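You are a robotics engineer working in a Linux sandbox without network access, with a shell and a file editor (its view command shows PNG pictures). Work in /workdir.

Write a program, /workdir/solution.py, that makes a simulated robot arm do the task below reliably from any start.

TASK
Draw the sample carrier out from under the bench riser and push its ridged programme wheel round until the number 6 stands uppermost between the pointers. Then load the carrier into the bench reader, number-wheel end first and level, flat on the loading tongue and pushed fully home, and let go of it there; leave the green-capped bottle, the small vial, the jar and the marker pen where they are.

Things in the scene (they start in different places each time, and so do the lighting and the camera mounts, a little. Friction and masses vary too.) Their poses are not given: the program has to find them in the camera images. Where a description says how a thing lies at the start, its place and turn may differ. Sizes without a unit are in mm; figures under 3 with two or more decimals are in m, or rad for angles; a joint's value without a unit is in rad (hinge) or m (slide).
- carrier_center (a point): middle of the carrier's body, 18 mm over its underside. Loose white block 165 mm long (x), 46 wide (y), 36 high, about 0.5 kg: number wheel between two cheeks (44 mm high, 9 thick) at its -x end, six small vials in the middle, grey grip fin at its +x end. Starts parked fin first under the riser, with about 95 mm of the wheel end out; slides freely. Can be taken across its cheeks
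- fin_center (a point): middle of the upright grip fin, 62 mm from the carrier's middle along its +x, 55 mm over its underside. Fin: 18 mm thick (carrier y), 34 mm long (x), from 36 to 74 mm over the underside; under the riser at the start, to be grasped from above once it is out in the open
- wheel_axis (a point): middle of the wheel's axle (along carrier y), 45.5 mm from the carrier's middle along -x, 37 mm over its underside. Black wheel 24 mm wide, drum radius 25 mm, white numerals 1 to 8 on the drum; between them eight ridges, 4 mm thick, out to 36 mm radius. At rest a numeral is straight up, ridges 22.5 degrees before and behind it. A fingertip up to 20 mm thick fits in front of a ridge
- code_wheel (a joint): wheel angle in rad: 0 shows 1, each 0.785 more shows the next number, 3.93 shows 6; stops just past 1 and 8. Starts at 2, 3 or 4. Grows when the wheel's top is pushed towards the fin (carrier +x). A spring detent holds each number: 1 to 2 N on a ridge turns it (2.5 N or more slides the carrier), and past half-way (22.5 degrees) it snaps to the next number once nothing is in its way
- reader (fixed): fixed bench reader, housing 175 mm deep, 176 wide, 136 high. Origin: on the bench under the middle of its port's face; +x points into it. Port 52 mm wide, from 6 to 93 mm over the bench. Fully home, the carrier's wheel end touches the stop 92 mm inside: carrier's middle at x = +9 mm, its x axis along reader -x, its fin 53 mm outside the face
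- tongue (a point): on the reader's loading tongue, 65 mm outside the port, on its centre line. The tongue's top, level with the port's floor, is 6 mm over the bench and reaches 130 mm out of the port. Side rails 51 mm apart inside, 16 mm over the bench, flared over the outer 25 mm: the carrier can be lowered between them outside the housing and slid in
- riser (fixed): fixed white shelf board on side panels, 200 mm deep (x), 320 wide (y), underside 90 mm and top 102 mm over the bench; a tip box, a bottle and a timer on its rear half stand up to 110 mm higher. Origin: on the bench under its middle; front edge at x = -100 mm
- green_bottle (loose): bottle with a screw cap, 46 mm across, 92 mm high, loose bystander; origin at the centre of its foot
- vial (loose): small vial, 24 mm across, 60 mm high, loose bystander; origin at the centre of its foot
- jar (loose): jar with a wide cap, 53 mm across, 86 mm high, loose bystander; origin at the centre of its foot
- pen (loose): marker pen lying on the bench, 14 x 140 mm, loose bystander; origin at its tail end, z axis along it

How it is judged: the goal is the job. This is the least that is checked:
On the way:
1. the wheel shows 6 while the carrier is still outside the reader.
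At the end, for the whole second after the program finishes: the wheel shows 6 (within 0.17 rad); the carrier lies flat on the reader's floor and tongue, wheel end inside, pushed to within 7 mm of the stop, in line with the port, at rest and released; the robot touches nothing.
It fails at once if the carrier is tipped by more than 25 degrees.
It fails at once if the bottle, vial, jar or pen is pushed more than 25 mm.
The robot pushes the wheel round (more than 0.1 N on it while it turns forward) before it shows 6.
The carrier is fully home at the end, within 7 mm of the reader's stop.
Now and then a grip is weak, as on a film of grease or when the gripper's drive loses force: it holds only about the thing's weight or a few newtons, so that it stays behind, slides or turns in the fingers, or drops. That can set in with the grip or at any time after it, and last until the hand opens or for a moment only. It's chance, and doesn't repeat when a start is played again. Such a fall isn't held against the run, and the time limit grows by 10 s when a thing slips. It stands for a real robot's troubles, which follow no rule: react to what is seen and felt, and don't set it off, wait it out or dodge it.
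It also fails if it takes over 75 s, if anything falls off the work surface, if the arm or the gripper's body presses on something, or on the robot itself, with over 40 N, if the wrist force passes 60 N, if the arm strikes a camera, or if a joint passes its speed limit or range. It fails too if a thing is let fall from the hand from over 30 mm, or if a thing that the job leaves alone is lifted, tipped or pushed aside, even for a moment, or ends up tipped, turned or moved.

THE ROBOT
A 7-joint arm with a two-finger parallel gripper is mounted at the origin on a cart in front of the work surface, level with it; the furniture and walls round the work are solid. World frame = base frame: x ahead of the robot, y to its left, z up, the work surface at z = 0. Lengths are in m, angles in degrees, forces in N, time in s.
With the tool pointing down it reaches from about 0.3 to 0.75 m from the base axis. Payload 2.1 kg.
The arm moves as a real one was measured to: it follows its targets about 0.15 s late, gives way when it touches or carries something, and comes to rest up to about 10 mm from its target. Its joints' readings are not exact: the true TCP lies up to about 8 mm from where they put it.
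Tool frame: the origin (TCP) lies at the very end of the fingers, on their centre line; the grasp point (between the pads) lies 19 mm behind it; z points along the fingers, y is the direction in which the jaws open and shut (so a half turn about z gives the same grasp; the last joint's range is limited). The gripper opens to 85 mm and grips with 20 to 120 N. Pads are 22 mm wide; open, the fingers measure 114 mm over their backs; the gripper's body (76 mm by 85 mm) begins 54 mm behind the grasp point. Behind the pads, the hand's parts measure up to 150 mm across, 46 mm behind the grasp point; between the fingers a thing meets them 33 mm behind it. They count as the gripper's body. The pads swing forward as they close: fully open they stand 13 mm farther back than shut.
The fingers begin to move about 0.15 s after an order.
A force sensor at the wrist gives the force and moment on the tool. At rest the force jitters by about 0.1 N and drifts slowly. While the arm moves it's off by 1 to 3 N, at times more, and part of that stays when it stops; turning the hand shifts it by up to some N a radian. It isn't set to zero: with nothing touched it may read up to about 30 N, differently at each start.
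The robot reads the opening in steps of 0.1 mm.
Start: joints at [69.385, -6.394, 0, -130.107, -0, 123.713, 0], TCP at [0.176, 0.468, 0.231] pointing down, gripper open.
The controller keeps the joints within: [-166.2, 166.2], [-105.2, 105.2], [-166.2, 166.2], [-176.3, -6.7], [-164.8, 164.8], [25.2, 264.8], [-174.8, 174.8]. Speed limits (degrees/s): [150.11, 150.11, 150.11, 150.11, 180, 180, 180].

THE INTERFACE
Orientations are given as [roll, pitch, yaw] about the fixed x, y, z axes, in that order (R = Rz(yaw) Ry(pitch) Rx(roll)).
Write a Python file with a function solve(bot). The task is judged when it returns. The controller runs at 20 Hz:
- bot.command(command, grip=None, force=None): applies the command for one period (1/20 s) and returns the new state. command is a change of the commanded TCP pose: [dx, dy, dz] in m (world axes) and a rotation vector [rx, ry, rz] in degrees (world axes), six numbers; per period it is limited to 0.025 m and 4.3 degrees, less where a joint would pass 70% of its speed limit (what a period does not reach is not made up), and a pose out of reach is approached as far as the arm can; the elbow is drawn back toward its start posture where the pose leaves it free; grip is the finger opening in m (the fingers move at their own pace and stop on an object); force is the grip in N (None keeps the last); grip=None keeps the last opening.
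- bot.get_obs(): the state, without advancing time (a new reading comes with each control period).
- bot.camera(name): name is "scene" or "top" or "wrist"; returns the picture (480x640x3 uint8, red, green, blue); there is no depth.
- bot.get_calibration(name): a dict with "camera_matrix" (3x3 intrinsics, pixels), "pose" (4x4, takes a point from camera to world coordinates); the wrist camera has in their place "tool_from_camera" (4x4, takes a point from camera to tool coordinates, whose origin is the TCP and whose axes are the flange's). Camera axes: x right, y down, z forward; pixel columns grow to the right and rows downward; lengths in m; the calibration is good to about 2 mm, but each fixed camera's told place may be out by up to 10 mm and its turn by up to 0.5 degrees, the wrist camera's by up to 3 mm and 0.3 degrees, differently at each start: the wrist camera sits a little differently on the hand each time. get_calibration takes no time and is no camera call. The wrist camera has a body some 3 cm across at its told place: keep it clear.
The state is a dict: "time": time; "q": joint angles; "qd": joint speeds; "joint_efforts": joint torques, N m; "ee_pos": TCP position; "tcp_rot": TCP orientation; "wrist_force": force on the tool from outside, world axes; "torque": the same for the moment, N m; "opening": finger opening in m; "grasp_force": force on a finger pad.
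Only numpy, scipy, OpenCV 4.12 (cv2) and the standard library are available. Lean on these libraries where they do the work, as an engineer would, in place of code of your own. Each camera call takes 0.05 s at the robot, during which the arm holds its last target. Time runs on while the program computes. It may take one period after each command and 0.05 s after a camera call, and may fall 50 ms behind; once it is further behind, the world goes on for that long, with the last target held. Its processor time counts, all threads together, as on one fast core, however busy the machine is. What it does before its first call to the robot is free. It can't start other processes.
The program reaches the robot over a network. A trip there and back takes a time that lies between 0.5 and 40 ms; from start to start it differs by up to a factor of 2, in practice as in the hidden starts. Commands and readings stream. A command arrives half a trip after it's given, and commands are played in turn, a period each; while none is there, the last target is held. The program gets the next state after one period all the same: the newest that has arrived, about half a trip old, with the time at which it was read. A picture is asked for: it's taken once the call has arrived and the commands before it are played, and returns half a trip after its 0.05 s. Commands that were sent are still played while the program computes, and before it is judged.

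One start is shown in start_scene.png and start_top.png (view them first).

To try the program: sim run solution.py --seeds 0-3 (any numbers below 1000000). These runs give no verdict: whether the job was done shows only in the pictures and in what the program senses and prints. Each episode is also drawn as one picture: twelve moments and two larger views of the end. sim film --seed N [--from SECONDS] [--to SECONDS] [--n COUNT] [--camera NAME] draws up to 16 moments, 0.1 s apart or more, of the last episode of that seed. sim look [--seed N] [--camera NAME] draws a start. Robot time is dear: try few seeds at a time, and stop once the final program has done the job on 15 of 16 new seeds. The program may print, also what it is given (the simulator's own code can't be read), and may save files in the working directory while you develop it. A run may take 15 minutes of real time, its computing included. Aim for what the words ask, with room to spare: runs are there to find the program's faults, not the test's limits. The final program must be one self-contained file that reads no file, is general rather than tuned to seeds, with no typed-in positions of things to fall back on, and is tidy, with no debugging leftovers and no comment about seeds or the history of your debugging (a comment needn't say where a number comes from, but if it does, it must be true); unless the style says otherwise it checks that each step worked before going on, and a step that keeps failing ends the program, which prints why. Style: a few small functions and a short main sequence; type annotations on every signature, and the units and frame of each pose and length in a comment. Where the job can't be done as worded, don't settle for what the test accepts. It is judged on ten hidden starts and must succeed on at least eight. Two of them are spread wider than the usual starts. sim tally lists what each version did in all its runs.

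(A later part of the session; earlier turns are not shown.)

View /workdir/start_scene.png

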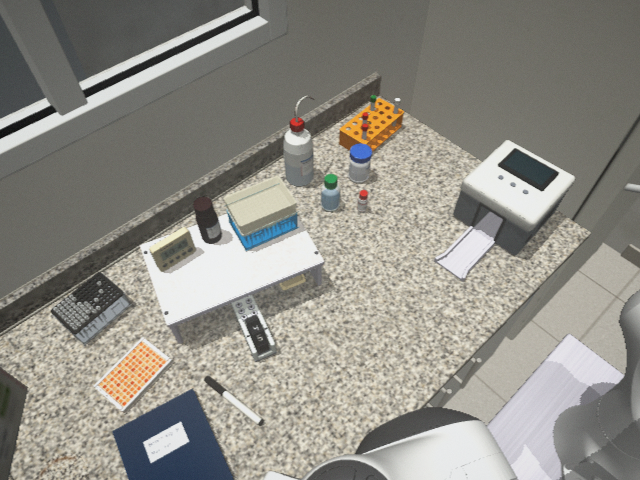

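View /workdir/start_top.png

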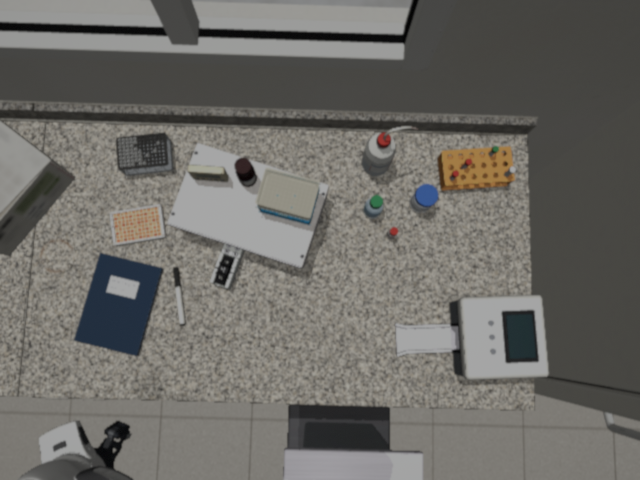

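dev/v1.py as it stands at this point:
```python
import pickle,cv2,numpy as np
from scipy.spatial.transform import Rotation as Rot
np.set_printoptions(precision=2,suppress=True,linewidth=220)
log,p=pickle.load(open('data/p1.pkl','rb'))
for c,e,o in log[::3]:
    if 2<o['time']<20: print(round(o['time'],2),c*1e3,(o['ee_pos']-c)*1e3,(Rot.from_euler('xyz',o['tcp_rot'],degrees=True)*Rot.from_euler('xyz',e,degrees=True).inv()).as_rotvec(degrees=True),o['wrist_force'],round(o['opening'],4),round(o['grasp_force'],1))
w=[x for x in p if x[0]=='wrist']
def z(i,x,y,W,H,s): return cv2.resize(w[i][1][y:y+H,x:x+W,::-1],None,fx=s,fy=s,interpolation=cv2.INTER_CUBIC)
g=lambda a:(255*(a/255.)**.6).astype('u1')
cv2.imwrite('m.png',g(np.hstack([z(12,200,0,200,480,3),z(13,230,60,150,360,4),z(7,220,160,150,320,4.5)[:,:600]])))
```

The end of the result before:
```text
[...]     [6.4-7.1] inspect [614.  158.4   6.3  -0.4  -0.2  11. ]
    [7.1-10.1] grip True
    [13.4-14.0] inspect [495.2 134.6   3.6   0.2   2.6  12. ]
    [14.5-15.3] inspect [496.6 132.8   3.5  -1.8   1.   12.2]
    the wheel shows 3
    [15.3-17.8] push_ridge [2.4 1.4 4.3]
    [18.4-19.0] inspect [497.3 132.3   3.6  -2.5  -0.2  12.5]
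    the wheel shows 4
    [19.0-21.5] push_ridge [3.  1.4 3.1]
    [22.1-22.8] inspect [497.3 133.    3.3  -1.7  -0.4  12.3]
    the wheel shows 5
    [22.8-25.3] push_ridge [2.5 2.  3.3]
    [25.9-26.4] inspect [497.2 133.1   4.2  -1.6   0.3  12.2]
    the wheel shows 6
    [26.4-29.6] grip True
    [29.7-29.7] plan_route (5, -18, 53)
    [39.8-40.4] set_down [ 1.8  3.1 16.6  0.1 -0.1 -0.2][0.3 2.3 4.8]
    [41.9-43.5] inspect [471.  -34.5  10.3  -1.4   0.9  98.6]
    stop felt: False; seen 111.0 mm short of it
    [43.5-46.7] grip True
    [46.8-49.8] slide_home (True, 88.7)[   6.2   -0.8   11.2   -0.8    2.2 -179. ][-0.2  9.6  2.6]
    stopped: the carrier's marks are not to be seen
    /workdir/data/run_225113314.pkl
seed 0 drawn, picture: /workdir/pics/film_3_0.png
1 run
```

```bash
cd /workdir; cat > dev/show.py <<'E'
import sys,pickle
exec(open('solution.py').read())
np.set_printoptions(precision=1,suppress=True,linewidth=200)
def ps(T): return np.r_[T[:3,3],Rotation.from_matrix(T[:3,:3]).as_euler('xyz',degrees=True)]
L=pickle.load(open(f'data/run_{sys.argv[1]}.pkl','rb'))
if sys.argv[2]=='v':
    V=[v for v in L['views'] if float(sys.argv[3])<=v[0]<=float(sys.argv[4])][::int(sys.argv[5]) if len(sys.argv)>5 else 1][:12];I=[]
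    for t,n,c,v,p in V:
        im=v[0][...,::-1].copy()
        for x in black_spots(View(*v)): cv2.circle(im,tuple(np.round(x).astype(int).tolist()),7,(0,0,255))
        cv2.putText(im,f'{t:.1f} {c}',(5,20),0,.6,(0,255,255),2);I.append(im)
    while len(I)%3: I.append(I[0]*0)
    cv2.imwrite('m.png',np.vstack([np.hstack(I[i:i+3]) for i in range(0,len(I),3)]))
else:
    for o,g0,g,trim,F,tc in L['steps'][::int(sys.argv[5]) if len(sys.argv)>5 else 1]:
        if float(sys.argv[3])<=o['time']<=float(sys.argv[4]):
            P=frame(*1000*o['ee_pos'],*o['tcp_rot'][::-1]);print(f"{o['time']:.2f}",P[:3,3],'err',offset(P,g0),'trim',trim,'F',F,round(o['opening']*1e3,1),int(tc))
E
python3 dev/show.py 225113314 v 36 60; python3 dev/show.py 225113314 s 15.3 18.2 2;echo; python3 dev/show.py 225113314 s 28 41.5 3
```

View /workdir/m.png

```text
15.31 [542.3 143.9 101.6] err [ 3.  -0.   1.  -0.6  0.8  0.6] trim [-2.9  2.5  2.2  0.7  1.4  0.8] F [-0.4 -0.  -0.6] 0.0 0
15.41 [541.3 143.7 100.9] err [ 2.1 -0.2  0.3 -0.6  1.   0.6] trim [-3.7  2.5  2.   0.8  1.1  0.6] F [ 0.1 -0.1  0.2] 0.0 0
15.51 [536.5 142.7  98.7] err [-1.2 -0.8 -1.9 -0.7  1.4  0.6] trim [-3.9  2.5  2.   0.9  1.   0.6] F [ 0.9  0.2 -0.2] 0.0 0
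15.61 [523.4 139.7  96.2] err [-3.6 -1.3 -4.3 -0.9  2.4  0.5] trim [-4.   2.5  2.   0.9  1.   0.5] F [ 1.6  0.1 -0.7] 0.0 0
15.71 [504.3 135.2  95.2] err [-4.  -1.5 -5.1 -1.   3.2  0.4] trim [-4.2  2.5  2.2  0.9  0.9  0.5] F [ 1.3  0.  -0.1] 0.0 0
15.81 [480.1 129.8  95.7] err [-4.4 -1.5 -4.4 -1.   3.6  0.3] trim [-4.3  2.4  2.3  1.   0.8  0.5] F [ 0.3  0.4 -0.3] 0.0 0
15.91 [453.2 123.8  96.9] err [-5.4 -1.4 -3.  -1.   3.9  0.3] trim [-4.6  2.4  2.4  1.   0.8  0.5] F [ 0.7  0.8 -1.5] 0.0 0
16.01 [426.7 117.9  97.9] err [-6.6 -1.5 -1.7 -1.   3.8  0.3] trim [-4.9  2.3  2.5  1.   0.5  0.5] F [-1.9 -0.   0.5] 0.0 0
16.11 [408.6 113.5  95.8] err [-3.1 -0.9 -3.6 -0.8  3.   0.3] trim [-5.4  2.2  2.7  1.1  0.1  0.5] F [-1.7 -0.3  1. ] 0.0 0
16.21 [402.  111.7  88.1] err [-8.4 -2.4  2.9 -0.5  2.   0.3] trim [-4.2  2.6  1.1  1.3 -0.6  0.4] F [ 0.5 -0.7 -1.8] 0.0 0
16.31 [401.4 111.5  82. ] err [-9.  -2.6  2.7 -0.3  1.1  0.3] trim [-0.6  3.6 -1.4  1.5 -1.3  0.2] F [ 0.8 -0.2 -1.8] 0.0 0
16.41 [404.6 112.5  79.6] err [-6.  -1.6  1.1  0.   0.1  0.2] trim [ 2.5  4.5 -2.3  1.6 -1.6  0.2] F [ 0.8 -0.1 -1. ] 0.0 0
16.51 [408.5 113.7  77.4] err [-2.6 -0.6  1.3  0.3 -0.7  0.1] trim [ 4.2  4.9 -3.1  1.6 -1.6  0.1] F [ 1.7  0.7 -0.7] 0.0 0
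16.61 [411.1 114.5  73.5] err [-0.7  0.   1.1  0.4 -1.1  0.1] trim [ 5.   5.1 -4.1  1.5 -1.3  0.1] F [ 1.3  0.2 -1.4] 0.0 0
16.71 [413.9 115.2  69.8] err [-0.   0.3  0.4  0.4 -1.2  0.1] trim [ 5.3  5.1 -4.7  1.4 -1.   0. ] F [ 0.7  0.6 -1.6] 0.0 0
16.81 [420.3 117.   68.5] err [ 1.1  1.  -0.9  0.5 -1.4  0.1] trim [ 5.9  5.1 -4.7  1.3 -0.8  0. ] F [ 1.3  0.4 -1.1] 0.0 0
16.91 [428.3 119.2  68.5] err [ 3.5  2.  -0.9  0.6 -1.7  0.1] trim [ 6.1  5.  -4.5  1.2 -0.4  0. ] F [-0.3 -0.5  1. ] 0.0 0
17.01 [436.2 121.4  69.2] err [ 5.9  2.9 -1.2  0.7 -2.1  0.1] trim [ 5.8  4.6 -4.1  1.   0.  -0. ] F [ 1.2 -0.6 -1.1] 0.0 0
17.11 [443.1 123.3  69.9] err [ 7.5  3.7 -1.9  0.7 -2.1  0.1] trim [ 4.8  3.9 -3.6  0.9  0.6 -0. ] F [ 1.7  0.5 -0. ] 0.0 0
17.21 [448.3 124.7  70.9] err [ 7.8  4.1 -2.1  0.6 -1.8  0.1] trim [ 3.2  2.9 -2.8  0.7  1.2 -0.1] F [ 1.8  0.2 -1.4] 0.0 0
17.31 [449.9 125.   71.3] err [ 5.3  3.5 -2.1  0.4 -1.   0.1] trim [ 1.3  1.6 -2.   0.5  1.8 -0.1] F [ 0.1  0.5 -1.1] -0.0 0
17.41 [449.9 124.8  71.5] err [ 2.3  2.6 -2.2  0.2 -0.2  0. ] trim [ 0.   0.4 -1.   0.3  2.1 -0.1] F [ 0.6  0.6 -1.8] -0.0 0
17.51 [450.  124.2  72. ] err [ 0.7  1.7 -1.8  0.1  0.4 -0. ] trim [-0.3 -0.4 -0.2  0.2  2.1 -0.1] F [ 1.1  0.4 -2.2] -0.0 0
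17.61 [451.  123.4  74.4] err [ 1.4  0.8 -0.6 -0.   0.7 -0.1] trim [-0.4 -0.7  0.1  0.2  2.  -0.1] F [ 1.1  0.7 -2.2] 0.0 0
17.71 [453.7 123.4  79.2] err [ 3.5  0.7 -2.8 -0.1  0.8 -0.2] trim [-0.6 -0.8  0.8  0.2  1.9 -0.1] F [ 0.7  0.3 -2.2] 0.0 0
17.81 [456.1 124.   86.7] err [ 5.2  1.2 -4.6 -0.1  0.9 -0.2] trim [-1.6 -0.9  2.8  0.3  1.7 -0. ] F [ 1.7  0.2 -1.5] 0.0 0
17.91 [457.  124.3  94.3] err [ 5.6  1.3 -4.  -0.   0.8 -0.2] trim [-2.8 -1.2  4.8  0.3  1.5  0. ] F [ 1.5  0.9 -1.4] 0.0 0
18.01 [459.7 125.1  99.6] err [ 6.5  1.7  0.2  0.1  0.4 -0.2] trim [-3.2 -1.3  5.1  0.3  1.4  0. ] F [-0.1  0.4 -1.7] 0.0 0
18.11 [469.3 127.5 105.1] err [ 3.9  1.5  5.6  0.3 -0.3 -0.2] trim [-3.2 -1.3  5.   0.3  1.4  0. ] F [-0.3  0.1 -1.7] 0.0 0

28.12 [567.8 149.6  46.8] err [ 8.1  3.  -1.5  0.4 -1.4  0.3] trim [ 7.8  1.2 -2.8 -0.7  0.1  0.8] F [0.1 0.3 0.8] 52.0 0
28.27 [567.  149.4  45.8] err [ 7.3  2.7 -2.5  0.3 -0.8  0.3] trim [ 2.3 -0.8 -1.6 -1.   0.9  0.6] F [-0.6  0.3  0.5] 52.0 0
28.42 [563.4 148.5  44.9] err [ 3.7  1.8 -3.3  0.1  0.   0.3] trim [-1.8 -2.4  0.2 -1.1  1.3  0.4] F [-0.4  0.1  1. ] 52.0 0
28.57 [560.9 147.8  44.1] err [ 1.2  1.2 -4.1 -0.1  0.5  0.3] trim [-3.5 -3.5  2.6 -1.1  1.1  0.2] F [0.1 0.  0.5] 52.0 0
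28.72 [560.8 147.7  44.6] err [ 1.1  1.  -3.6 -0.1  0.5  0.3] trim [-4.2 -4.2  5.3 -1.1  0.8 -0.1] F [0.2 0.5 0.4] 52.0 0
28.87 [562.1 147.3  47.5] err [ 2.4  0.7 -0.8 -0.1  0.3  0.3] trim [-5.2 -4.8  7.2 -1.   0.4 -0.3] F [-0.2  0.3  0.5] 52.0 0
29.02 [561.3 146.5  49.9] err [ 1.6 -0.2  1.7 -0.   0.2  0.2] trim [-6.8 -5.1  7.  -1.   0.3 -0.4] F [0.3 0.3 1. ] 52.0 0
29.17 [558.4 145.7  50.4] err [-1.3 -1.   2.1 -0.1  0.3  0.1] trim [-7.2 -4.8  5.7 -1.   0.2 -0.5] F [ 0.  -0.5 -0.1] 52.0 1
29.32 [556.2 145.1  49.4] err [-3.5 -1.5  1.2 -0.1  0.5  0. ] trim [-5.9 -4.3  4.4 -1.   0.2 -0.5] F [-0.5 -0.2 -0.2] 48.4 1
29.47 [556.  145.   49.3] err [-3.7 -1.6  1.  -0.1  0.5 -0. ] trim [-3.7 -3.3  3.6 -1.   0.2 -0.5] F [-1.4  3.4  2. ] 26.2 1
29.62 [555.7 146.6  49.6] err [-4.  -0.   1.3 -0.2  0.5  0.1] trim [-1.7 -1.3  2.7 -1.   0.2 -0.5] F [ 0.4  0.3 -3.2] 16.5 1
29.83 [555.7 146.7  49.6] err [-4.   0.   1.3 -0.2  0.5  0.1] trim [ 0.8 -1.3  1.9 -0.8 -0.1 -0.6] F [ 0.9  0.3 -3. ] 16.5 0
29.98 [555.9 146.6  49.7] err [-3.4  0.  -0.6 -0.3  0.5  0.1] trim [ 2.4 -1.3  1.7 -0.8 -0.3 -0.6] F [-0.9  0.  -4.4] 16.5 0
30.13 [557.5 146.5  51.3] err [-0.3  0.2 -7.  -0.5  0.3 -0. ] trim [ 3.1 -1.4  3.5 -0.6 -0.4 -0.6] F [-1.  -0.1 -6.3] 16.5 0
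30.28 [561.7 146.7  59.4] err [ 5.7  0.8 -7.9 -0.7 -0.4 -0.1] trim [ 2.  -1.6  8.9 -0.3 -0.5 -0.6] F [-0.1  0.  -6.2] 16.5 0
30.43 [565.  146.3  69.4] err [ 9.8  0.5 -2.1 -0.6 -1.1 -0.3] trim [-3.2 -2.2 13.9  0.2 -0.1 -0.5] F [ 0.3 -0.6 -5.7] 16.5 0
30.58 [560.8 143.8  74.6] err [ 5.7 -2.   3.1 -0.7 -0.8 -0.5] trim [-9.1 -2.  13.8  0.6  0.6 -0.3] F [ 0.2 -0.6 -5.6] 16.5 0
30.73 [553.8 142.4  74.9] err [-1.3 -3.4  3.4 -0.5 -0.1 -0.6] trim [-11.3  -0.3  11.5   1.    1.    0.1] F [-1.1  0.1 -5.4] 16.5 0
30.88 [549.5 143.2  72.7] err [-5.6 -2.6  1.2 -0.2  0.4 -0.4] trim [-9.3  1.9  9.8  1.3  1.   0.4] F [-0.6 -0.2 -6. ] 16.5 0
31.03 [548.5 145.1  72.3] err [-6.7 -0.7  0.8  0.1  0.5 -0. ] trim [-5.2  3.2  9.1  1.4  0.7  0.6] F [-0.5 -0.1 -6.2] 16.5 0
31.18 [548.6 145.7  72.5] err [-6.6 -0.1  1.   0.1  0.5  0.2] trim [-0.7  3.4  8.6  1.3  0.3  0.6] F [-0.6 -0.1 -6. ] 16.5 0
31.33 [550.8 145.9  74.1] err [-4.4  0.1  2.6  0.2  0.3  0.2] trim [3.2 3.4 7.7 1.2 0.1 0.4] F [-0.5 -0.1 -5.7] 16.5 0
31.48 [553.2 146.1  75.5] err [-1.9  0.3  4.   0.3  0.   0.2] trim [ 5.6  3.3  5.6  1.  -0.1  0.3] F [-0.7 -0.1 -5.2] 16.5 0
31.63 [554.6 146.3  74.2] err [-0.6  0.5  2.7  0.3  0.1  0.1] trim [ 6.5  3.1  3.   0.9 -0.1  0.2] F [-0.5  0.3 -5.5] 16.5 0
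31.85 [555.  146.3  69.5] err [-0.2  0.5 -2.   0.2  0.4  0.1] trim [ 6.8  2.8  2.3  0.7 -0.2  0.1] F [-0.  -0.  -0.6] 16.5 0
32.00 [555.4 146.5  68.8] err [ 0.2  0.7 -2.7  0.2  0.4  0.1] trim [ 6.8  2.4  3.9  0.6 -0.5  0. ] F [-0.2 -0.4 -0.2] 16.5 0
32.15 [555.7 146.6  69.1] err [ 1.1  1.3 -2.5  0.2  0.4 -0.2] trim [ 6.5  1.9  5.2  0.5 -0.7  0.1] F [-0.1 -0.4 -0.3] 16.5 0
32.37 [555.8 145.8  69. ] err [ 2.9  1.8 -2.5  0.2  0.4 -0.3] trim [ 5.7  1.2  6.2  0.5 -0.8  0.2] F [-0.2 -0.2 -0.1] 16.5 0
32.52 [555.1 143.9  68.2] err [ 4.8  1.9 -3.4  0.2  0.5 -0.5] trim [ 4.5  0.5  6.9  0.4 -0.9  0.5] F [ 0.2  0.1 -0.3] 16.5 0
32.73 [549.1 138.1  66.7] err [ 2.5 -0.9 -4.8  0.1  0.7  0.4] trim [ 3.5  0.2  7.8  0.4 -1.1  0.6] F [ 0.  -0.3 -0.6] 16.5 0
32.88 [545.  136.   68.1] err [ 2.9  0.5 -3.4  0.2  0.7 -0.2] trim [ 2.9  0.1  8.4  0.4 -1.2  0.7] F [ 0.5 -0.3 -0.7] 16.5 0
33.11 [535.5 129.8  69.1] err [-1.2 -1.5 -2.4  0.3  0.6  1.6] trim [ 2.4 -0.1  8.8  0.3 -1.3  0.9] F [ 0.1  0.4 -0.5] 16.5 0
33.26 [530.8 126.   69.8] err [ 0.2 -0.5 -1.7  0.3  0.6  0.2] trim [ 2.3 -0.1  9.1  0.3 -1.3  0.9] F [ 0.9  0.7 -0.4] 16.5 0
33.41 [524.7 122.   69.5] err [ 1.   0.8 -1.9  0.3  0.5 -0.2] trim [ 2.  -0.3  9.2  0.3 -1.4  1. ] F [-0.3  0.5 -0.4] 16.5 0
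33.62 [514.9 113.8  69.6] err [-1.4 -1.5 -1.8  0.3  0.6  0.8] trim [ 2.  -0.3  9.4  0.3 -1.4  1. ] F [-0.1  1.  -0.3] 16.5 0
33.77 [508.6 109.6  70. ] err [ 0.2  0.5 -1.4  0.3  0.5 -0. ] trim [ 1.9 -0.4  9.5  0.2 -1.5  1.1] F [ 0.3  0.5 -0.3] 16.5 0
33.99 [496.5  99.9  69.6] err [-3.4 -2.6 -1.8  0.4  0.6  1.7] trim [ 1.8 -0.4  9.6  0.2 -1.5  1.2] F [-1.2 -0.1 -0.2] 16.5 0
34.14 [490.1  95.4  70.3] err [-0.9 -0.1 -1.1  0.4  0.5  0.2] trim [ 1.8 -0.4  9.7  0.2 -1.5  1.2] F [-0.4  0.7 -0.2] 16.5 0
34.36 [476.9  85.4  69.6] err [-4.8 -3.  -1.7  0.4  0.6  2.6] trim [ 1.7 -0.5  9.8  0.2 -1.6  1.3] F [-1.5  0.8 -0.4] 16.5 0
34.51 [470.   79.8  70.3] err [-2.3 -1.  -1.   0.4  0.6  0.6] trim [ 1.8 -0.5  9.9  0.1 -1.6  1.3] F [-1.3  1.6  0.1] 16.5 0
34.66 [461.5  74.2  70.1] err [-1.1  0.9 -1.2  0.5  0.6 -0. ] trim [ 1.7 -0.7  9.9  0.1 -1.6  1.4] F [-2.2  1.7 -0.1] 16.5 0
34.88 [448.5  64.4  70.1] err [-4.3 -1.2 -1.1  0.5  0.7  1.3] trim [ 1.8 -0.7 10.   0.1 -1.7  1.4] F [-2.6  2.   0.1] 16.5 0
35.02 [440.9  59.7  70.4] err [-2.   1.9 -0.8  0.5  0.7  0.2] trim [ 1.8 -0.8 10.   0.1 -1.7  1.5] F [-2.   1.3 -1.2] 16.5 0
35.24 [426.9  49.   69.9] err [-6.1 -1.1 -1.4  0.6  0.8  2.1] trim [ 1.9 -0.9 10.1  0.  -1.7  1.5] F [-3.2  0.  -0. ] 16.5 0
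35.39 [420.1  43.9  70.6] err [-3.   1.5 -0.6  0.5  0.7  0.5] trim [ 2.  -1.1 10.2 -0.  -1.8  1.5] F [-2.5  1.2 -0.1] 16.5 0
35.62 [406.1  32.5  69.9] err [-7.4 -2.3 -1.3  0.5  0.8  3.2] trim [ 2.1 -1.2 10.2 -0.  -1.8  1.6] F [-3.9  0.4 -0.3] 16.5 0
35.77 [399.7  27.6  70.6] err [-4.3  0.2 -0.5  0.4  0.7  1. ] trim [ 2.3 -1.3 10.3 -0.1 -1.9  1.6] F [-2.7  0.8 -0.8] 16.5 0
35.92 [392.   21.8  70.4] err [-2.7  1.6 -0.7  0.4  0.8  0.2] trim [ 2.3 -1.5 10.3 -0.1 -1.9  1.7] F [-3.5  0.7  0. ] 16.5 0
36.13 [382.8  13.1  71. ] err [-3.1 -0.1 -0.2  0.4  0.7 -0.2] trim [ 3.4 -1.7 10.6 -0.2 -2.2  1.6] F [-5.5 -0.4 -0.7] 16.5 0
36.28 [390.   12.5  75. ] err [-3.1  1.2  3.9  0.4 -0.3  0.9] trim [ 3.7 -1.8 10.5 -0.2 -2.2  1.6] F [-4.5 -0.  -1. ] 16.5 0
36.50 [406.6  11.1  81.4] err [ 1.6  0.2 10.3  0.4 -1.5  0.6] trim [ 4.  -1.9  9.9 -0.3 -2.1  1.4] F [-2.7  0.1  0.2] 16.5 0
36.65 [413.9  10.8  79.6] err [-2.3  0.2  8.4  0.3 -1.5  1.9] trim [ 4.4 -1.9  8.9 -0.3 -2.   1.1] F [-4.2 -0.2 -1. ] 16.5 0
36.87 [430.5  14.4  77.6] err [ 3.8  1.   6.5  0.1 -1.8  0.3] trim [ 4.9 -1.8  8.  -0.3 -1.8  0.8] F [-3.4  0.3 -0.1] 16.5 0
37.02 [438.5  16.2  75.4] err [ 2.4  0.1  4.3  0.1 -1.9  1.4] trim [ 4.8 -1.8  7.1 -0.3 -1.5  0.5] F [-2.6  0.6 -0.5] 16.5 0
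37.17 [446.5  17.6  74.5] err [ 2.  -1.   3.4 -0.  -2.   1.5] trim [ 5.  -1.6  6.4 -0.3 -1.1 -0. ] F [-3.4  0.5 -0.6] 16.5 0
37.38 [455.8  19.5  73.5] err [ 4.3 -1.2  2.4 -0.1 -1.8  0.6] trim [ 4.2 -1.3  5.7 -0.3 -0.7 -0.3] F [-2.7  0.7 -0. ] 16.5 0
37.53 [459.1  20.2  72.5] err [ 1.9 -2.2  1.4 -0.2 -1.4  0.8] trim [ 3.7 -0.5  5.  -0.3 -0.1 -0.8] F [-3.1  0.4 -0.9] 16.5 0
37.76 [464.   21.7  71.8] err [ 2.6 -1.9  0.7 -0.3 -0.7 -0.2] trim [ 3.1  0.6  4.4 -0.2  0.4 -1.1] F [-2.6  0.8 -0.3] 16.5 0
37.91 [465.   22.2  70.9] err [ 1.  -2.2 -0.2 -0.3 -0.3  0.1] trim [ 2.3  2.   4.2  0.   0.7 -1.3] F [-2.8  0.6 -0.2] 16.5 0
38.06 [464.9  23.   70.4] err [ 0.  -1.7 -0.7 -0.3  0.  -0. ] trim [ 2.1  3.4  4.5  0.2  0.9 -1.4] F [-2.8  1.  -0.5] 16.5 0
38.27 [464.8  24.7  70.6] err [-0.  -0.  -0.5 -0.1  0.2 -0.3] trim [ 2.2  3.8  4.9  0.4  0.8 -1.3] F [-2.6  1.  -0.5] 16.5 0
38.42 [464.7  25.9  70.6] err [-0.2  1.4 -0.9 -0.1  0.7 -1.1] trim [ 2.2  3.6  5.3  0.5  0.5 -1. ] F [-2.7  0.6 -0.1] 16.5 0
38.58 [464.7  26.9  70.7] err [-0.3  2.5 -1.2 -0.3  1.2 -1.2] trim [ 2.4  2.4  6.1  0.8 -0.2 -0.2] F [-2.7  0.8 -0.4] 16.5 0
38.73 [464.6  27.2  70.6] err [-0.4  2.8 -1.3  0.   1.2 -0.7] trim [ 2.6  0.6  6.9  0.9 -1.   0.5] F [-2.6  1.2 -0.4] 16.5 0
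38.88 [464.6  25.6  70. ] err [-0.3  1.2 -1.9  0.2  1.  -0. ] trim [ 2.9 -1.   7.9  0.8 -1.8  0.8] F [-2.9  1.  -0.1] 16.5 0
39.02 [465.5  23.9  69.1] err [ 0.5 -0.5 -2.8  0.2  0.4  0.4] trim [ 2.9 -1.4  9.4  0.7 -2.4  0.8] F [-2.5  0.8 -0.6] 16.5 0
39.17 [465.8  23.7  69.7] err [ 0.9 -0.7 -2.1  0.3 -0.1  0.4] trim [ 2.5 -0.9 11.2  0.5 -2.5  0.5] F [-3.   1.2 -0.6] 16.5 0
39.33 [465.5  23.6  72. ] err [ 0.6 -0.7  0.1  0.3 -0.4  0.4] trim [ 1.9 -0.5 12.2  0.3 -2.4  0.2] F [-2.9  1.1 -0.6] 16.5 0
39.48 [465.5  23.6  74. ] err [ 0.5 -0.8  2.1  0.3 -0.6  0.4] trim [ 1.6  0.  11.5  0.2 -2.1 -0. ] F [-3.   1.  -0.1] 16.5 0
39.62 [465.3  23.6  74.1] err [ 0.3 -0.8  2.2  0.3 -0.6  0.4] trim [ 1.3  0.6 10.1 -0.  -1.7 -0.3] F [-2.5  1.1 -0.5] 16.5 0
39.77 [464.9  23.7  73.9] err [-0.  -0.7  2.   0.3 -0.6  0.3] trim [ 1.1  1.1  8.7 -0.2 -1.3 -0.6] F [-2.8  0.8 -0.4] 16.5 0
39.92 [464.8  24.5  73.8] err [-0.2  0.1  1.9  0.3 -0.6  0. ] trim [ 1.2  1.4  7.4 -0.4 -0.9 -0.7] F [0.2 0.2 0.2] 16.5 0
40.08 [464.7  25.6  73.8] err [-0.3  1.2  2.   0.3 -0.5 -0.2] trim [ 1.3  1.1  6.1 -0.6 -0.5 -0.7] F [-0.1  0.3  0.1] 16.5 0
40.23 [463.9  25.9  72.4] err [-1.1  1.5  2.2  0.3 -0.4 -0.3] trim [ 1.6  0.2  4.5 -0.7 -0.2 -0.5] F [0.  0.3 0.6] 16.5 0
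40.38 [461.9  25.7  68.6] err [-3.1  1.3  1.2  0.1  0.1 -0.2] trim [ 2.6 -0.6  3.  -0.9 -0.1 -0.4] F [0.3 2.3 4.8] 16.5 0
40.59 [462.6  26.2  67.6] err [ 0.7  0.5 -1.  -0.2  0.1 -0. ] trim [ 2.2  0.7  7.8 -0.9 -0.1 -0.4] F [-0.9  0.7  5.5] 16.5 1
40.74 [465.5  26.5  69.7] err [ 3.6  0.8  1.2 -0.2 -0.3 -0.1] trim [ 1.4  0.3 12.1 -0.9 -0.1 -0.4] F [0.4 0.1 6.1] 34.8 1
40.89 [468.1  26.6  74.1] err [ 6.2  0.9  5.5 -0.2 -0.7 -0.1] trim [-1.6 -0.2 14.3 -0.9 -0.1 -0.4] F [-0.   0.3  5.7] 48.4 1
41.04 [467.3  26.6  77.6] err [ 5.4  0.9  9.  -0.2 -0.6 -0. ] trim [-5.3 -0.7 11.6 -0.8  0.2 -0.3] F [0.2 0.2 6.1] 48.5 0
41.19 [464.3  26.5  80.1] err [ 2.4  0.8  9.6 -0.2 -0.3 -0. ] trim [-6.1 -0.8 10.1 -0.8  0.2 -0.3] F [0.2 0.1 4.9] 48.5 0
41.34 [464.1  26.6  96.7] err [ 2.2  0.9  5.2 -0.2 -0.3 -0. ] trim [-6.2 -0.9 10.  -0.7  0.3 -0.3] F [0.3 0.5 4.7] 48.5 0
41.49 [464.5  26.8 124.7] err [ 2.5  1.1  8.  -0.1 -0.6  0. ] trim [-7.  -1.2 10.6 -0.7  0.4 -0.3] F [0.8 0.5 6.5] 48.5 0
```

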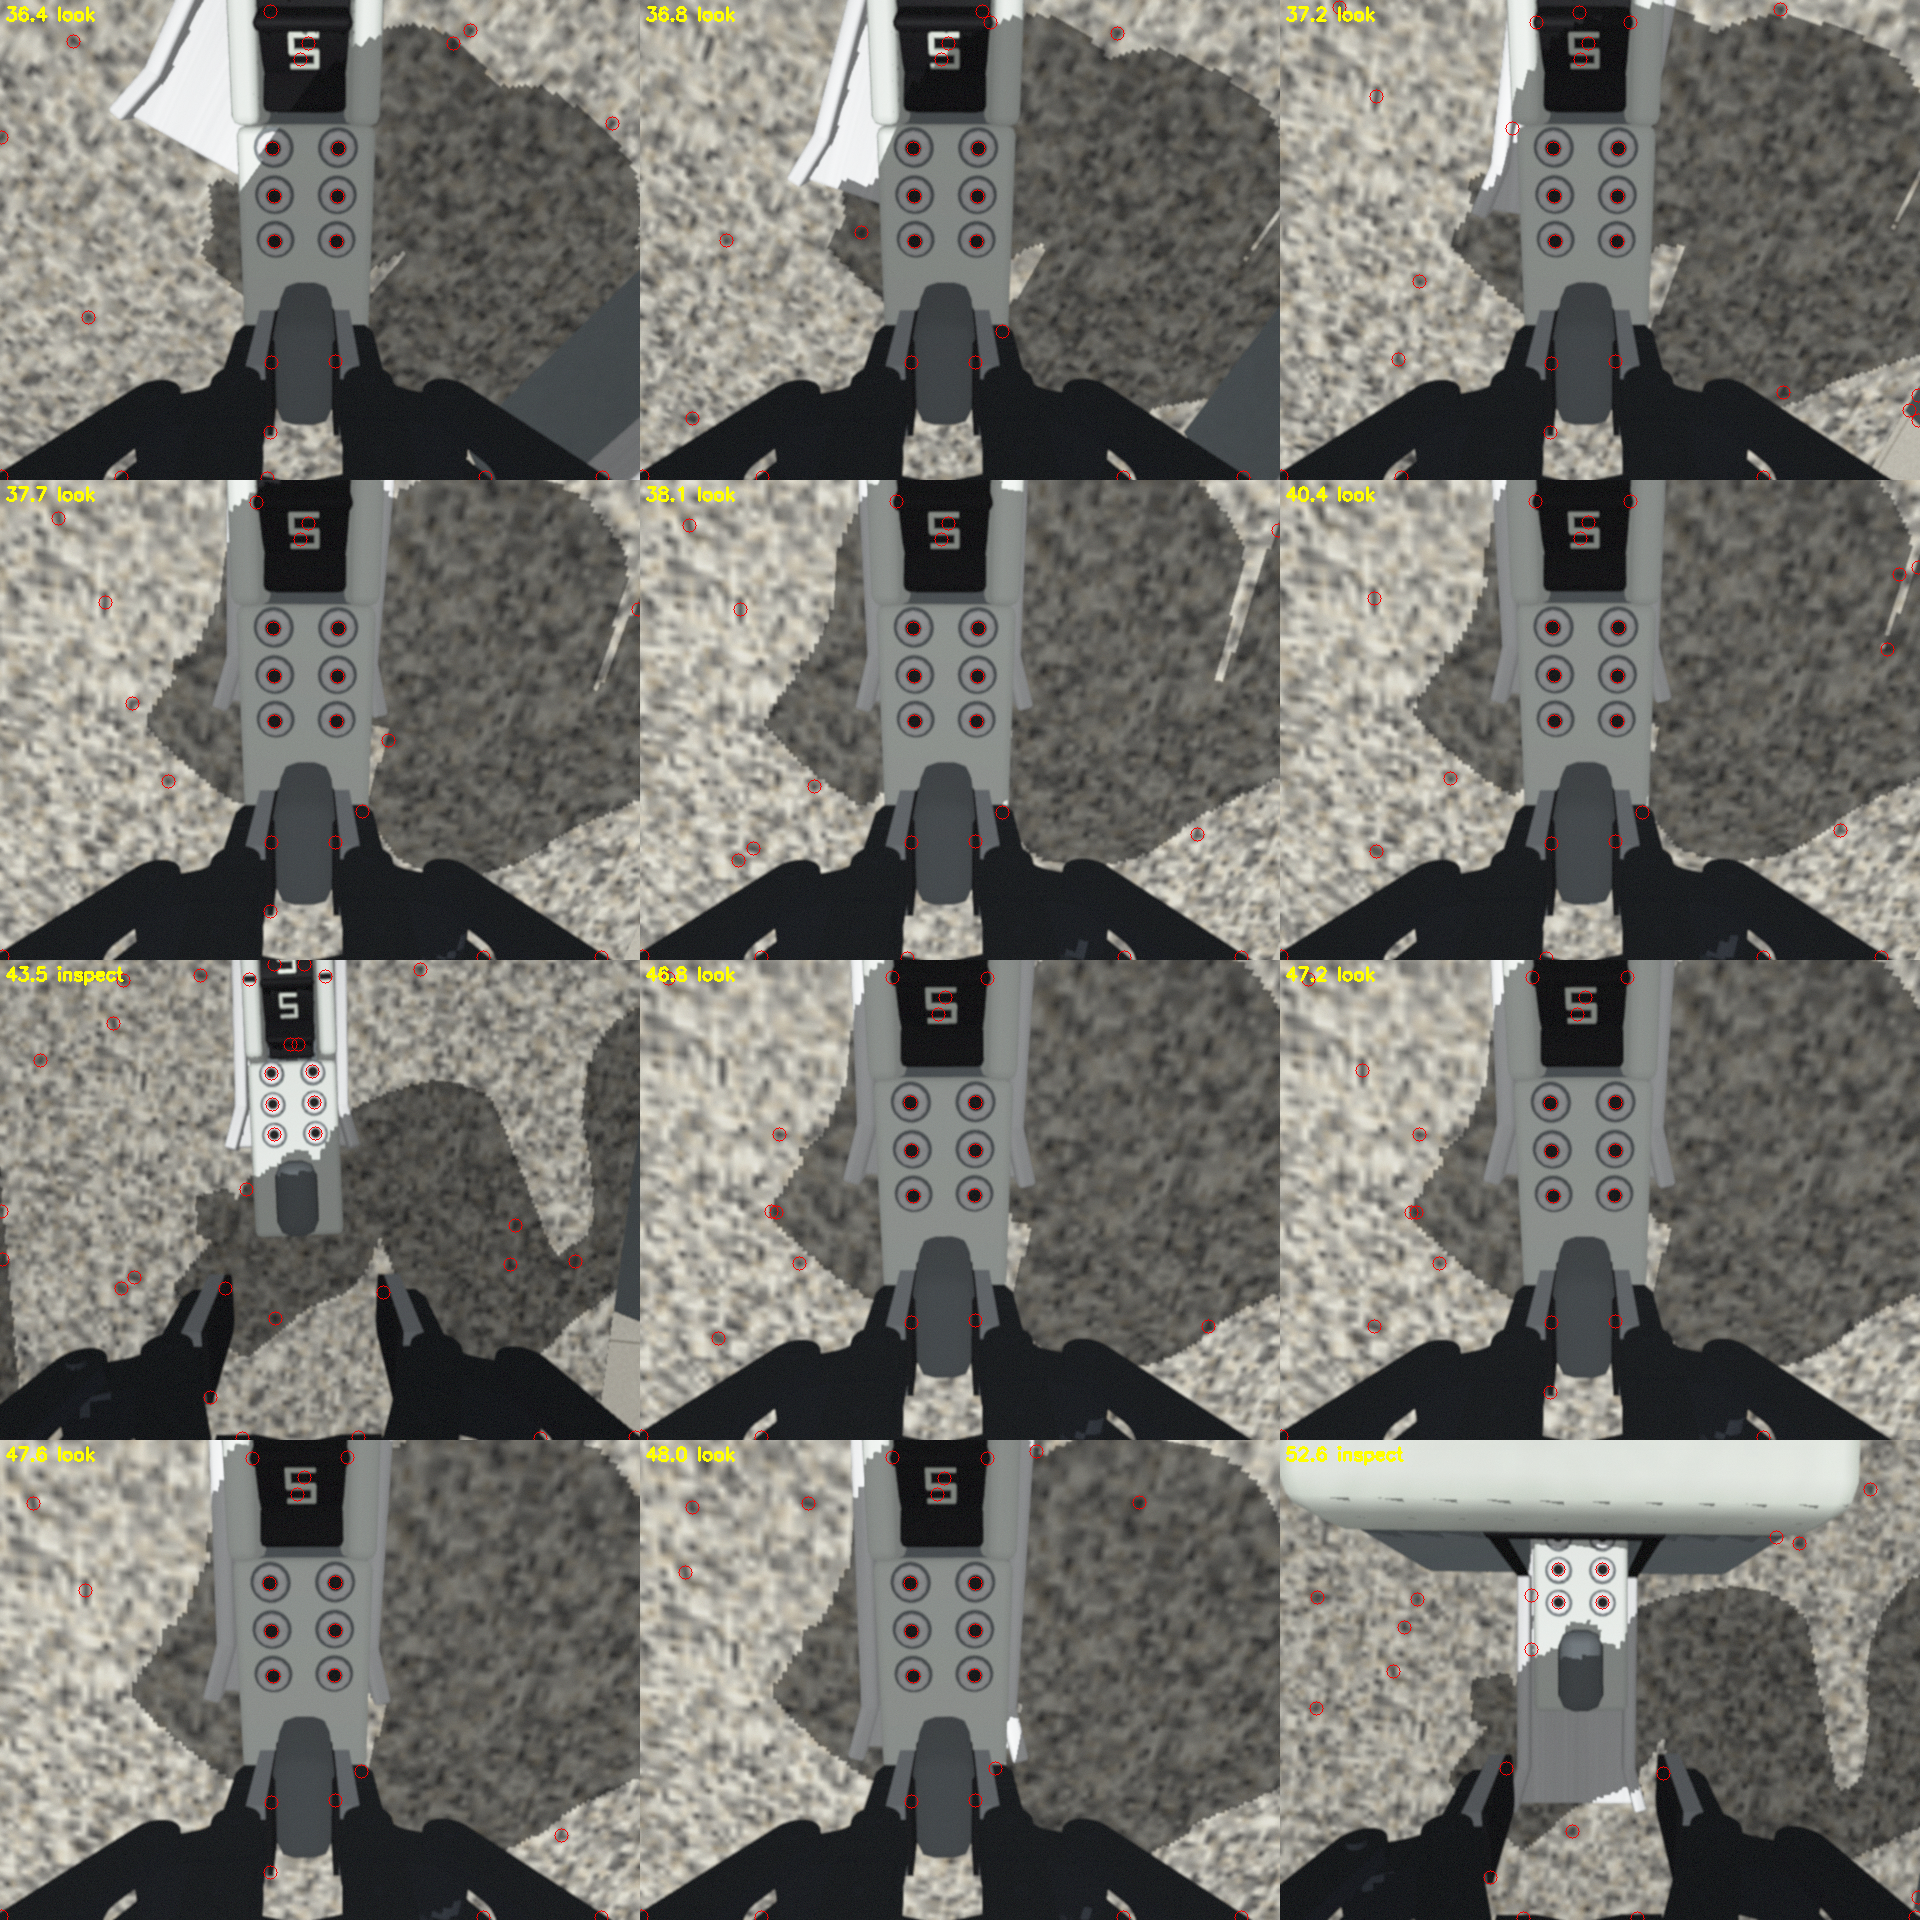

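```bash
cd /workdir; cat > dev/fit.py <<'E'
import sys,pickle
exec(open('solution.py').read())
from scipy.optimize import least_squares
np.set_printoptions(precision=2,suppress=True,linewidth=200)
DH=[(0,333,0),(0,0,-90),(0,316,90),(82.5,0,90),(-82.5,384,-90),(0,0,90),(88,0,90)]
def jac(q,back=0):
    T=np.eye(4);F=[]
    for (a,d,al),t in zip(DH,q): T=T@frame(a,roll=al)@frame(z=d,yaw=t);F.append(T)
    F=np.array(F);tip=apply(T,[0,0,280.4-back]);return np.vstack([np.cross(F[:,:3,2],tip-F[:,:3,3]).T/1000,F[:,:3,2].T])
def data(seq):
    t=np.array([o['time'] for o,_,_ in seq]);out=[]
    for i in range(6,len(seq)-1):
        o,_,free=seq[i]
        if not free or t[i+1]-t[i-5]>0.32: continue
        P=frame(*1000*o['ee_pos'],*o['tcp_rot'][::-1]);sc=np.array([1e-3]*3+[np.pi/180]*3)
        J=jac(o['q']);Ji=np.linalg.pinv(J)
        out.append((Ji@(offset(seq[i-2][1],P)*sc),np.radians(o['qd']),np.radians(seq[i+1][0]['qd']-seq[i-1][0]['qd'])*10,J,jac(o['q'],173.4)))
    return out
log,_=pickle.load(open('data/p1.pkl','rb'))
D=data([(o,frame(*c*1e3,*e[::-1]),not 7.7<o['time']<11.2) for c,e,o in log])
L=pickle.load(open('data/run_225113314.pkl','rb'))
D+=data([(s[0],shifted(s[2],s[3]),not s[5] and not 29<s[0]['time']<41.2) for s in L['steps']])
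d,v,a,J,Jf=map(np.array,zip(*D));pickle.dump(D,open('data/fitD.pkl','wb'))
Kq=np.diag([40,30,50,25,35,25,10.])
im=np.full((1200,2100,3),255,'u1')
for r,(JJ,kx) in enumerate([(J,750),(Jf,750),(Jf,400),(J,400)]):
    K=Kq+JJ.transpose(0,2,1)@np.diag([kx]*3+[15]*3)@JJ;tau=(K@d[...,None])[...,0]
    for j in range(7):
        m=(abs(v[:,j])>.02)&(abs(v[:,j])<.5)
        A=np.c_[np.sign(v[m,j]),np.ones(m.sum()),(K@v[...,None])[m,j,0],a[m,j]];c,*_=np.linalg.lstsq(A,tau[m,j],rcond=None);print(r,j+1,m.sum(),c,round((A@c-tau[m,j]).std(),3))
        y=tau[:,j]-c[2]*(K@v[...,None])[:,j,0]-c[3]*a[:,j]
        cv2.line(im,(300*j,150+300*r),(300*j+290,150+300*r),(0,0,0))
        for x,yy in zip(v[:,j],y): cv2.circle(im,(int(150+300*j+140*np.tanh(x*4)),int(150+300*r-np.clip(yy*60,-145,145))),1,(0,0,255))
cv2.imwrite('m.png',im)
E
python3 dev/fit.py
```

View /workdir/m.png

```text
0 1 351 [ 0.23 -0.26  0.04  1.76] 1.114
0 2 640 [ 1.48 -0.69  0.04  1.07] 0.958
0 3 359 [ 0.38 -0.69  0.04  1.22] 1.078
0 4 571 [1.01 0.37 0.04 0.83] 1.437
0 5 183 [ 1.35 -0.01  0.05 -0.09] 0.481
0 6 573 [ 1.89  0.21  0.07 -0.07] 0.458
0 7 160 [0.36 0.03 0.11 0.02] 0.039
1 1 351 [0.35 0.07 0.04 1.95] 0.562
1 2 640 [ 2.11 -0.73  0.05  1.29] 0.827
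1 3 359 [-0.04 -0.29  0.05  1.19] 0.762
1 4 571 [1.24 0.32 0.04 0.39] 0.692
1 5 183 [0.92 0.04 0.08 0.03] 0.332
1 6 573 [ 1.06  0.08  0.04 -0.08] 0.185
1 7 160 [0.36 0.03 0.11 0.02] 0.039
2 1 351 [0.07 0.02 0.04 1.17] 0.493
2 2 640 [ 1.56 -0.48  0.05  0.84] 0.678
2 3 359 [-0.23 -0.16  0.06  0.68] 0.593
2 4 571 [0.85 0.18 0.04 0.27] 0.484
2 5 183 [0.87 0.02 0.09 0.03] 0.315
2 6 573 [1.2  0.03 0.02 0.02] 0.303
2 7 160 [0.36 0.03 0.11 0.02] 0.039
3 1 351 [ 0.02 -0.16  0.04  1.07] 0.676
3 2 640 [ 1.26 -0.46  0.03  0.71] 0.729
3 3 359 [-0.02 -0.36  0.05  0.69] 0.718
3 4 571 [0.69 0.21 0.04 0.51] 0.906
3 5 183 [ 1.16  0.02  0.06 -0.03] 0.412
3 6 573 [ 1.55  0.12  0.05 -0.02] 0.278
3 7 160 [0.36 0.03 0.11 0.02] 0.039
```

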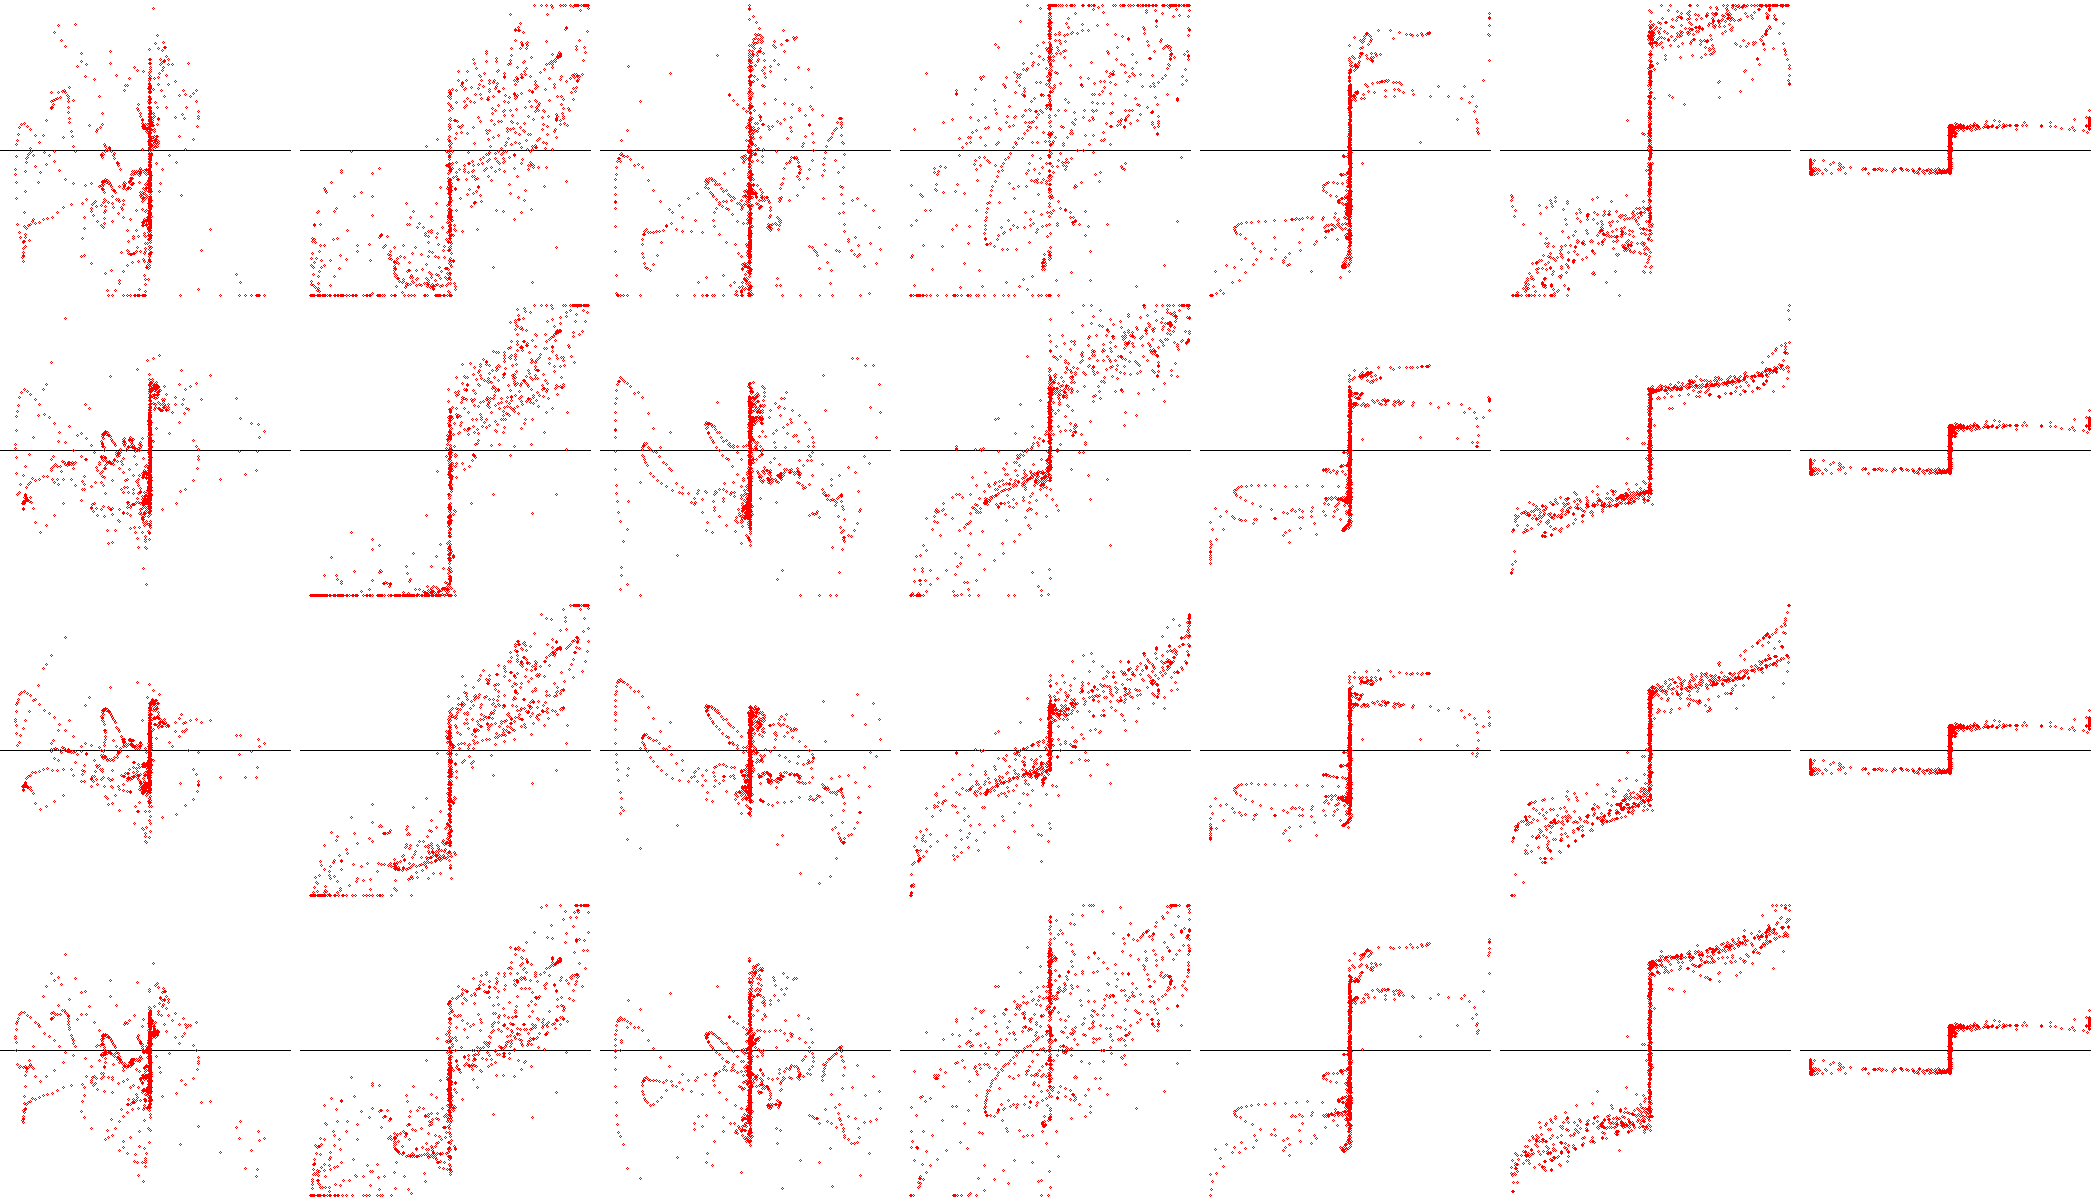

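```bash
cd /workdir; cat > dev/fit2.py <<'E'
exec(open('dev/fit.py').read().split('def data')[0])
sc=np.array([1e-3]*3+[np.pi/180]*3)
log,_=pickle.load(open('data/p1.pkl','rb'));L=pickle.load(open('data/run_225113314.pkl','rb'))
seqs=[[(o,frame(*c*1e3,*e[::-1])) for c,e,o in log if a<o['time']<b] for a,b in((3,7.6),(11.3,29))]+[[(s[0],shifted(s[2],s[3])) for s in L['steps'] if a<s[0]['time']<b] for a,b in((3.5,9),(13,29))]
P=[]
for seq in seqs:
    t=np.array([o['time'] for o,_ in seq]);q=np.radians([o['q'] for o,_ in seq]);J=np.array([jac(o['q']) for o,_ in seq]);Jf=np.array([jac(o['q'],173.4) for o,_ in seq])
    qc=q+np.array([np.linalg.pinv(j)@(offset(c,frame(*1000*o['ee_pos'],*o['tcp_rot'][::-1]))*sc) for j,(o,c) in zip(J,seq)]);P.append((t,q,qc,J,Jf))
Kq=np.diag([40,30,50,25,35,25,10.]);idx=[1,3,5]
def simul(x):
    kx,kr,T,dl=x[:4]*[100,10,.1,.1];f=x[4:7];b=x[7:10];B=x[10:13];M=np.abs(x[13:16]);R=[]
    for t,q,qc,J,Jf in P:
        K=(Kq+Jf.transpose(0,2,1)@np.diag([kx]*3+[kr]*3)@Jf)[:,idx][:,:,idx];h=.025;tt=np.arange(t[0],t[-1],h);n=np.searchsorted(t,tt).clip(0,len(t)-1)
        C=np.array([np.interp(tt-dl,t,qc[:,j]) for j in idx]).T;y=q[0,idx].copy();v=[0,0,0];Y=[]
        AA=(K*(T+h)+np.diag(B+M/h)).tolist()
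        for i in range(len(tt)):
            Y.append(y);A=AA[n[i]];r=(K[n[i]]@(C[i]-y)-b+M*v/h).tolist()
            for _ in range(6):
                for j in range(3):
                    u=r[j]-A[j][0]*v[0]-A[j][1]*v[1]-A[j][2]*v[2]+A[j][j]*v[j];v[j]=(max(u-f[j],0)+min(u+f[j],0))/A[j][j]
            y=y+h*np.array(v)
        Y=np.array(Y);e=np.array([np.interp(t,tt,Y[:,j]) for j in range(3)]).T-q[:,idx]
        R.append(((J[:,:,idx]@e[...,None])[...,0]/sc*[1,1,1,3,3,3])[10:].ravel())
    return np.concatenate(R)
s=least_squares(simul,np.array([5,1.5,1,.4,1.2,.7,.9,-.5,.2,.05,1,1,.5,1,.5,.05]),diff_step=1e-2,max_nfev=25,loss='soft_l1');print(s.x,s.fun.reshape(-1,6).std(0),np.median(abs(s.fun.reshape(-1,6)),0))
E
time OMP_NUM_THREADS=1 python3 dev/fit2.py
```

```text
[ 6.4   0.23  0.33  0.85  1.36  0.61  0.64 -0.63  0.15  0.07  3.46  5.47  0.99  1.05  0.28  0.  ] [1.13 0.31 1.21 0.13 0.51 0.01] [0.62 0.16 0.5  0.05 0.2  0.01]

real	0m8.431s
user	0m8.334s
sys	0m0.052s
```

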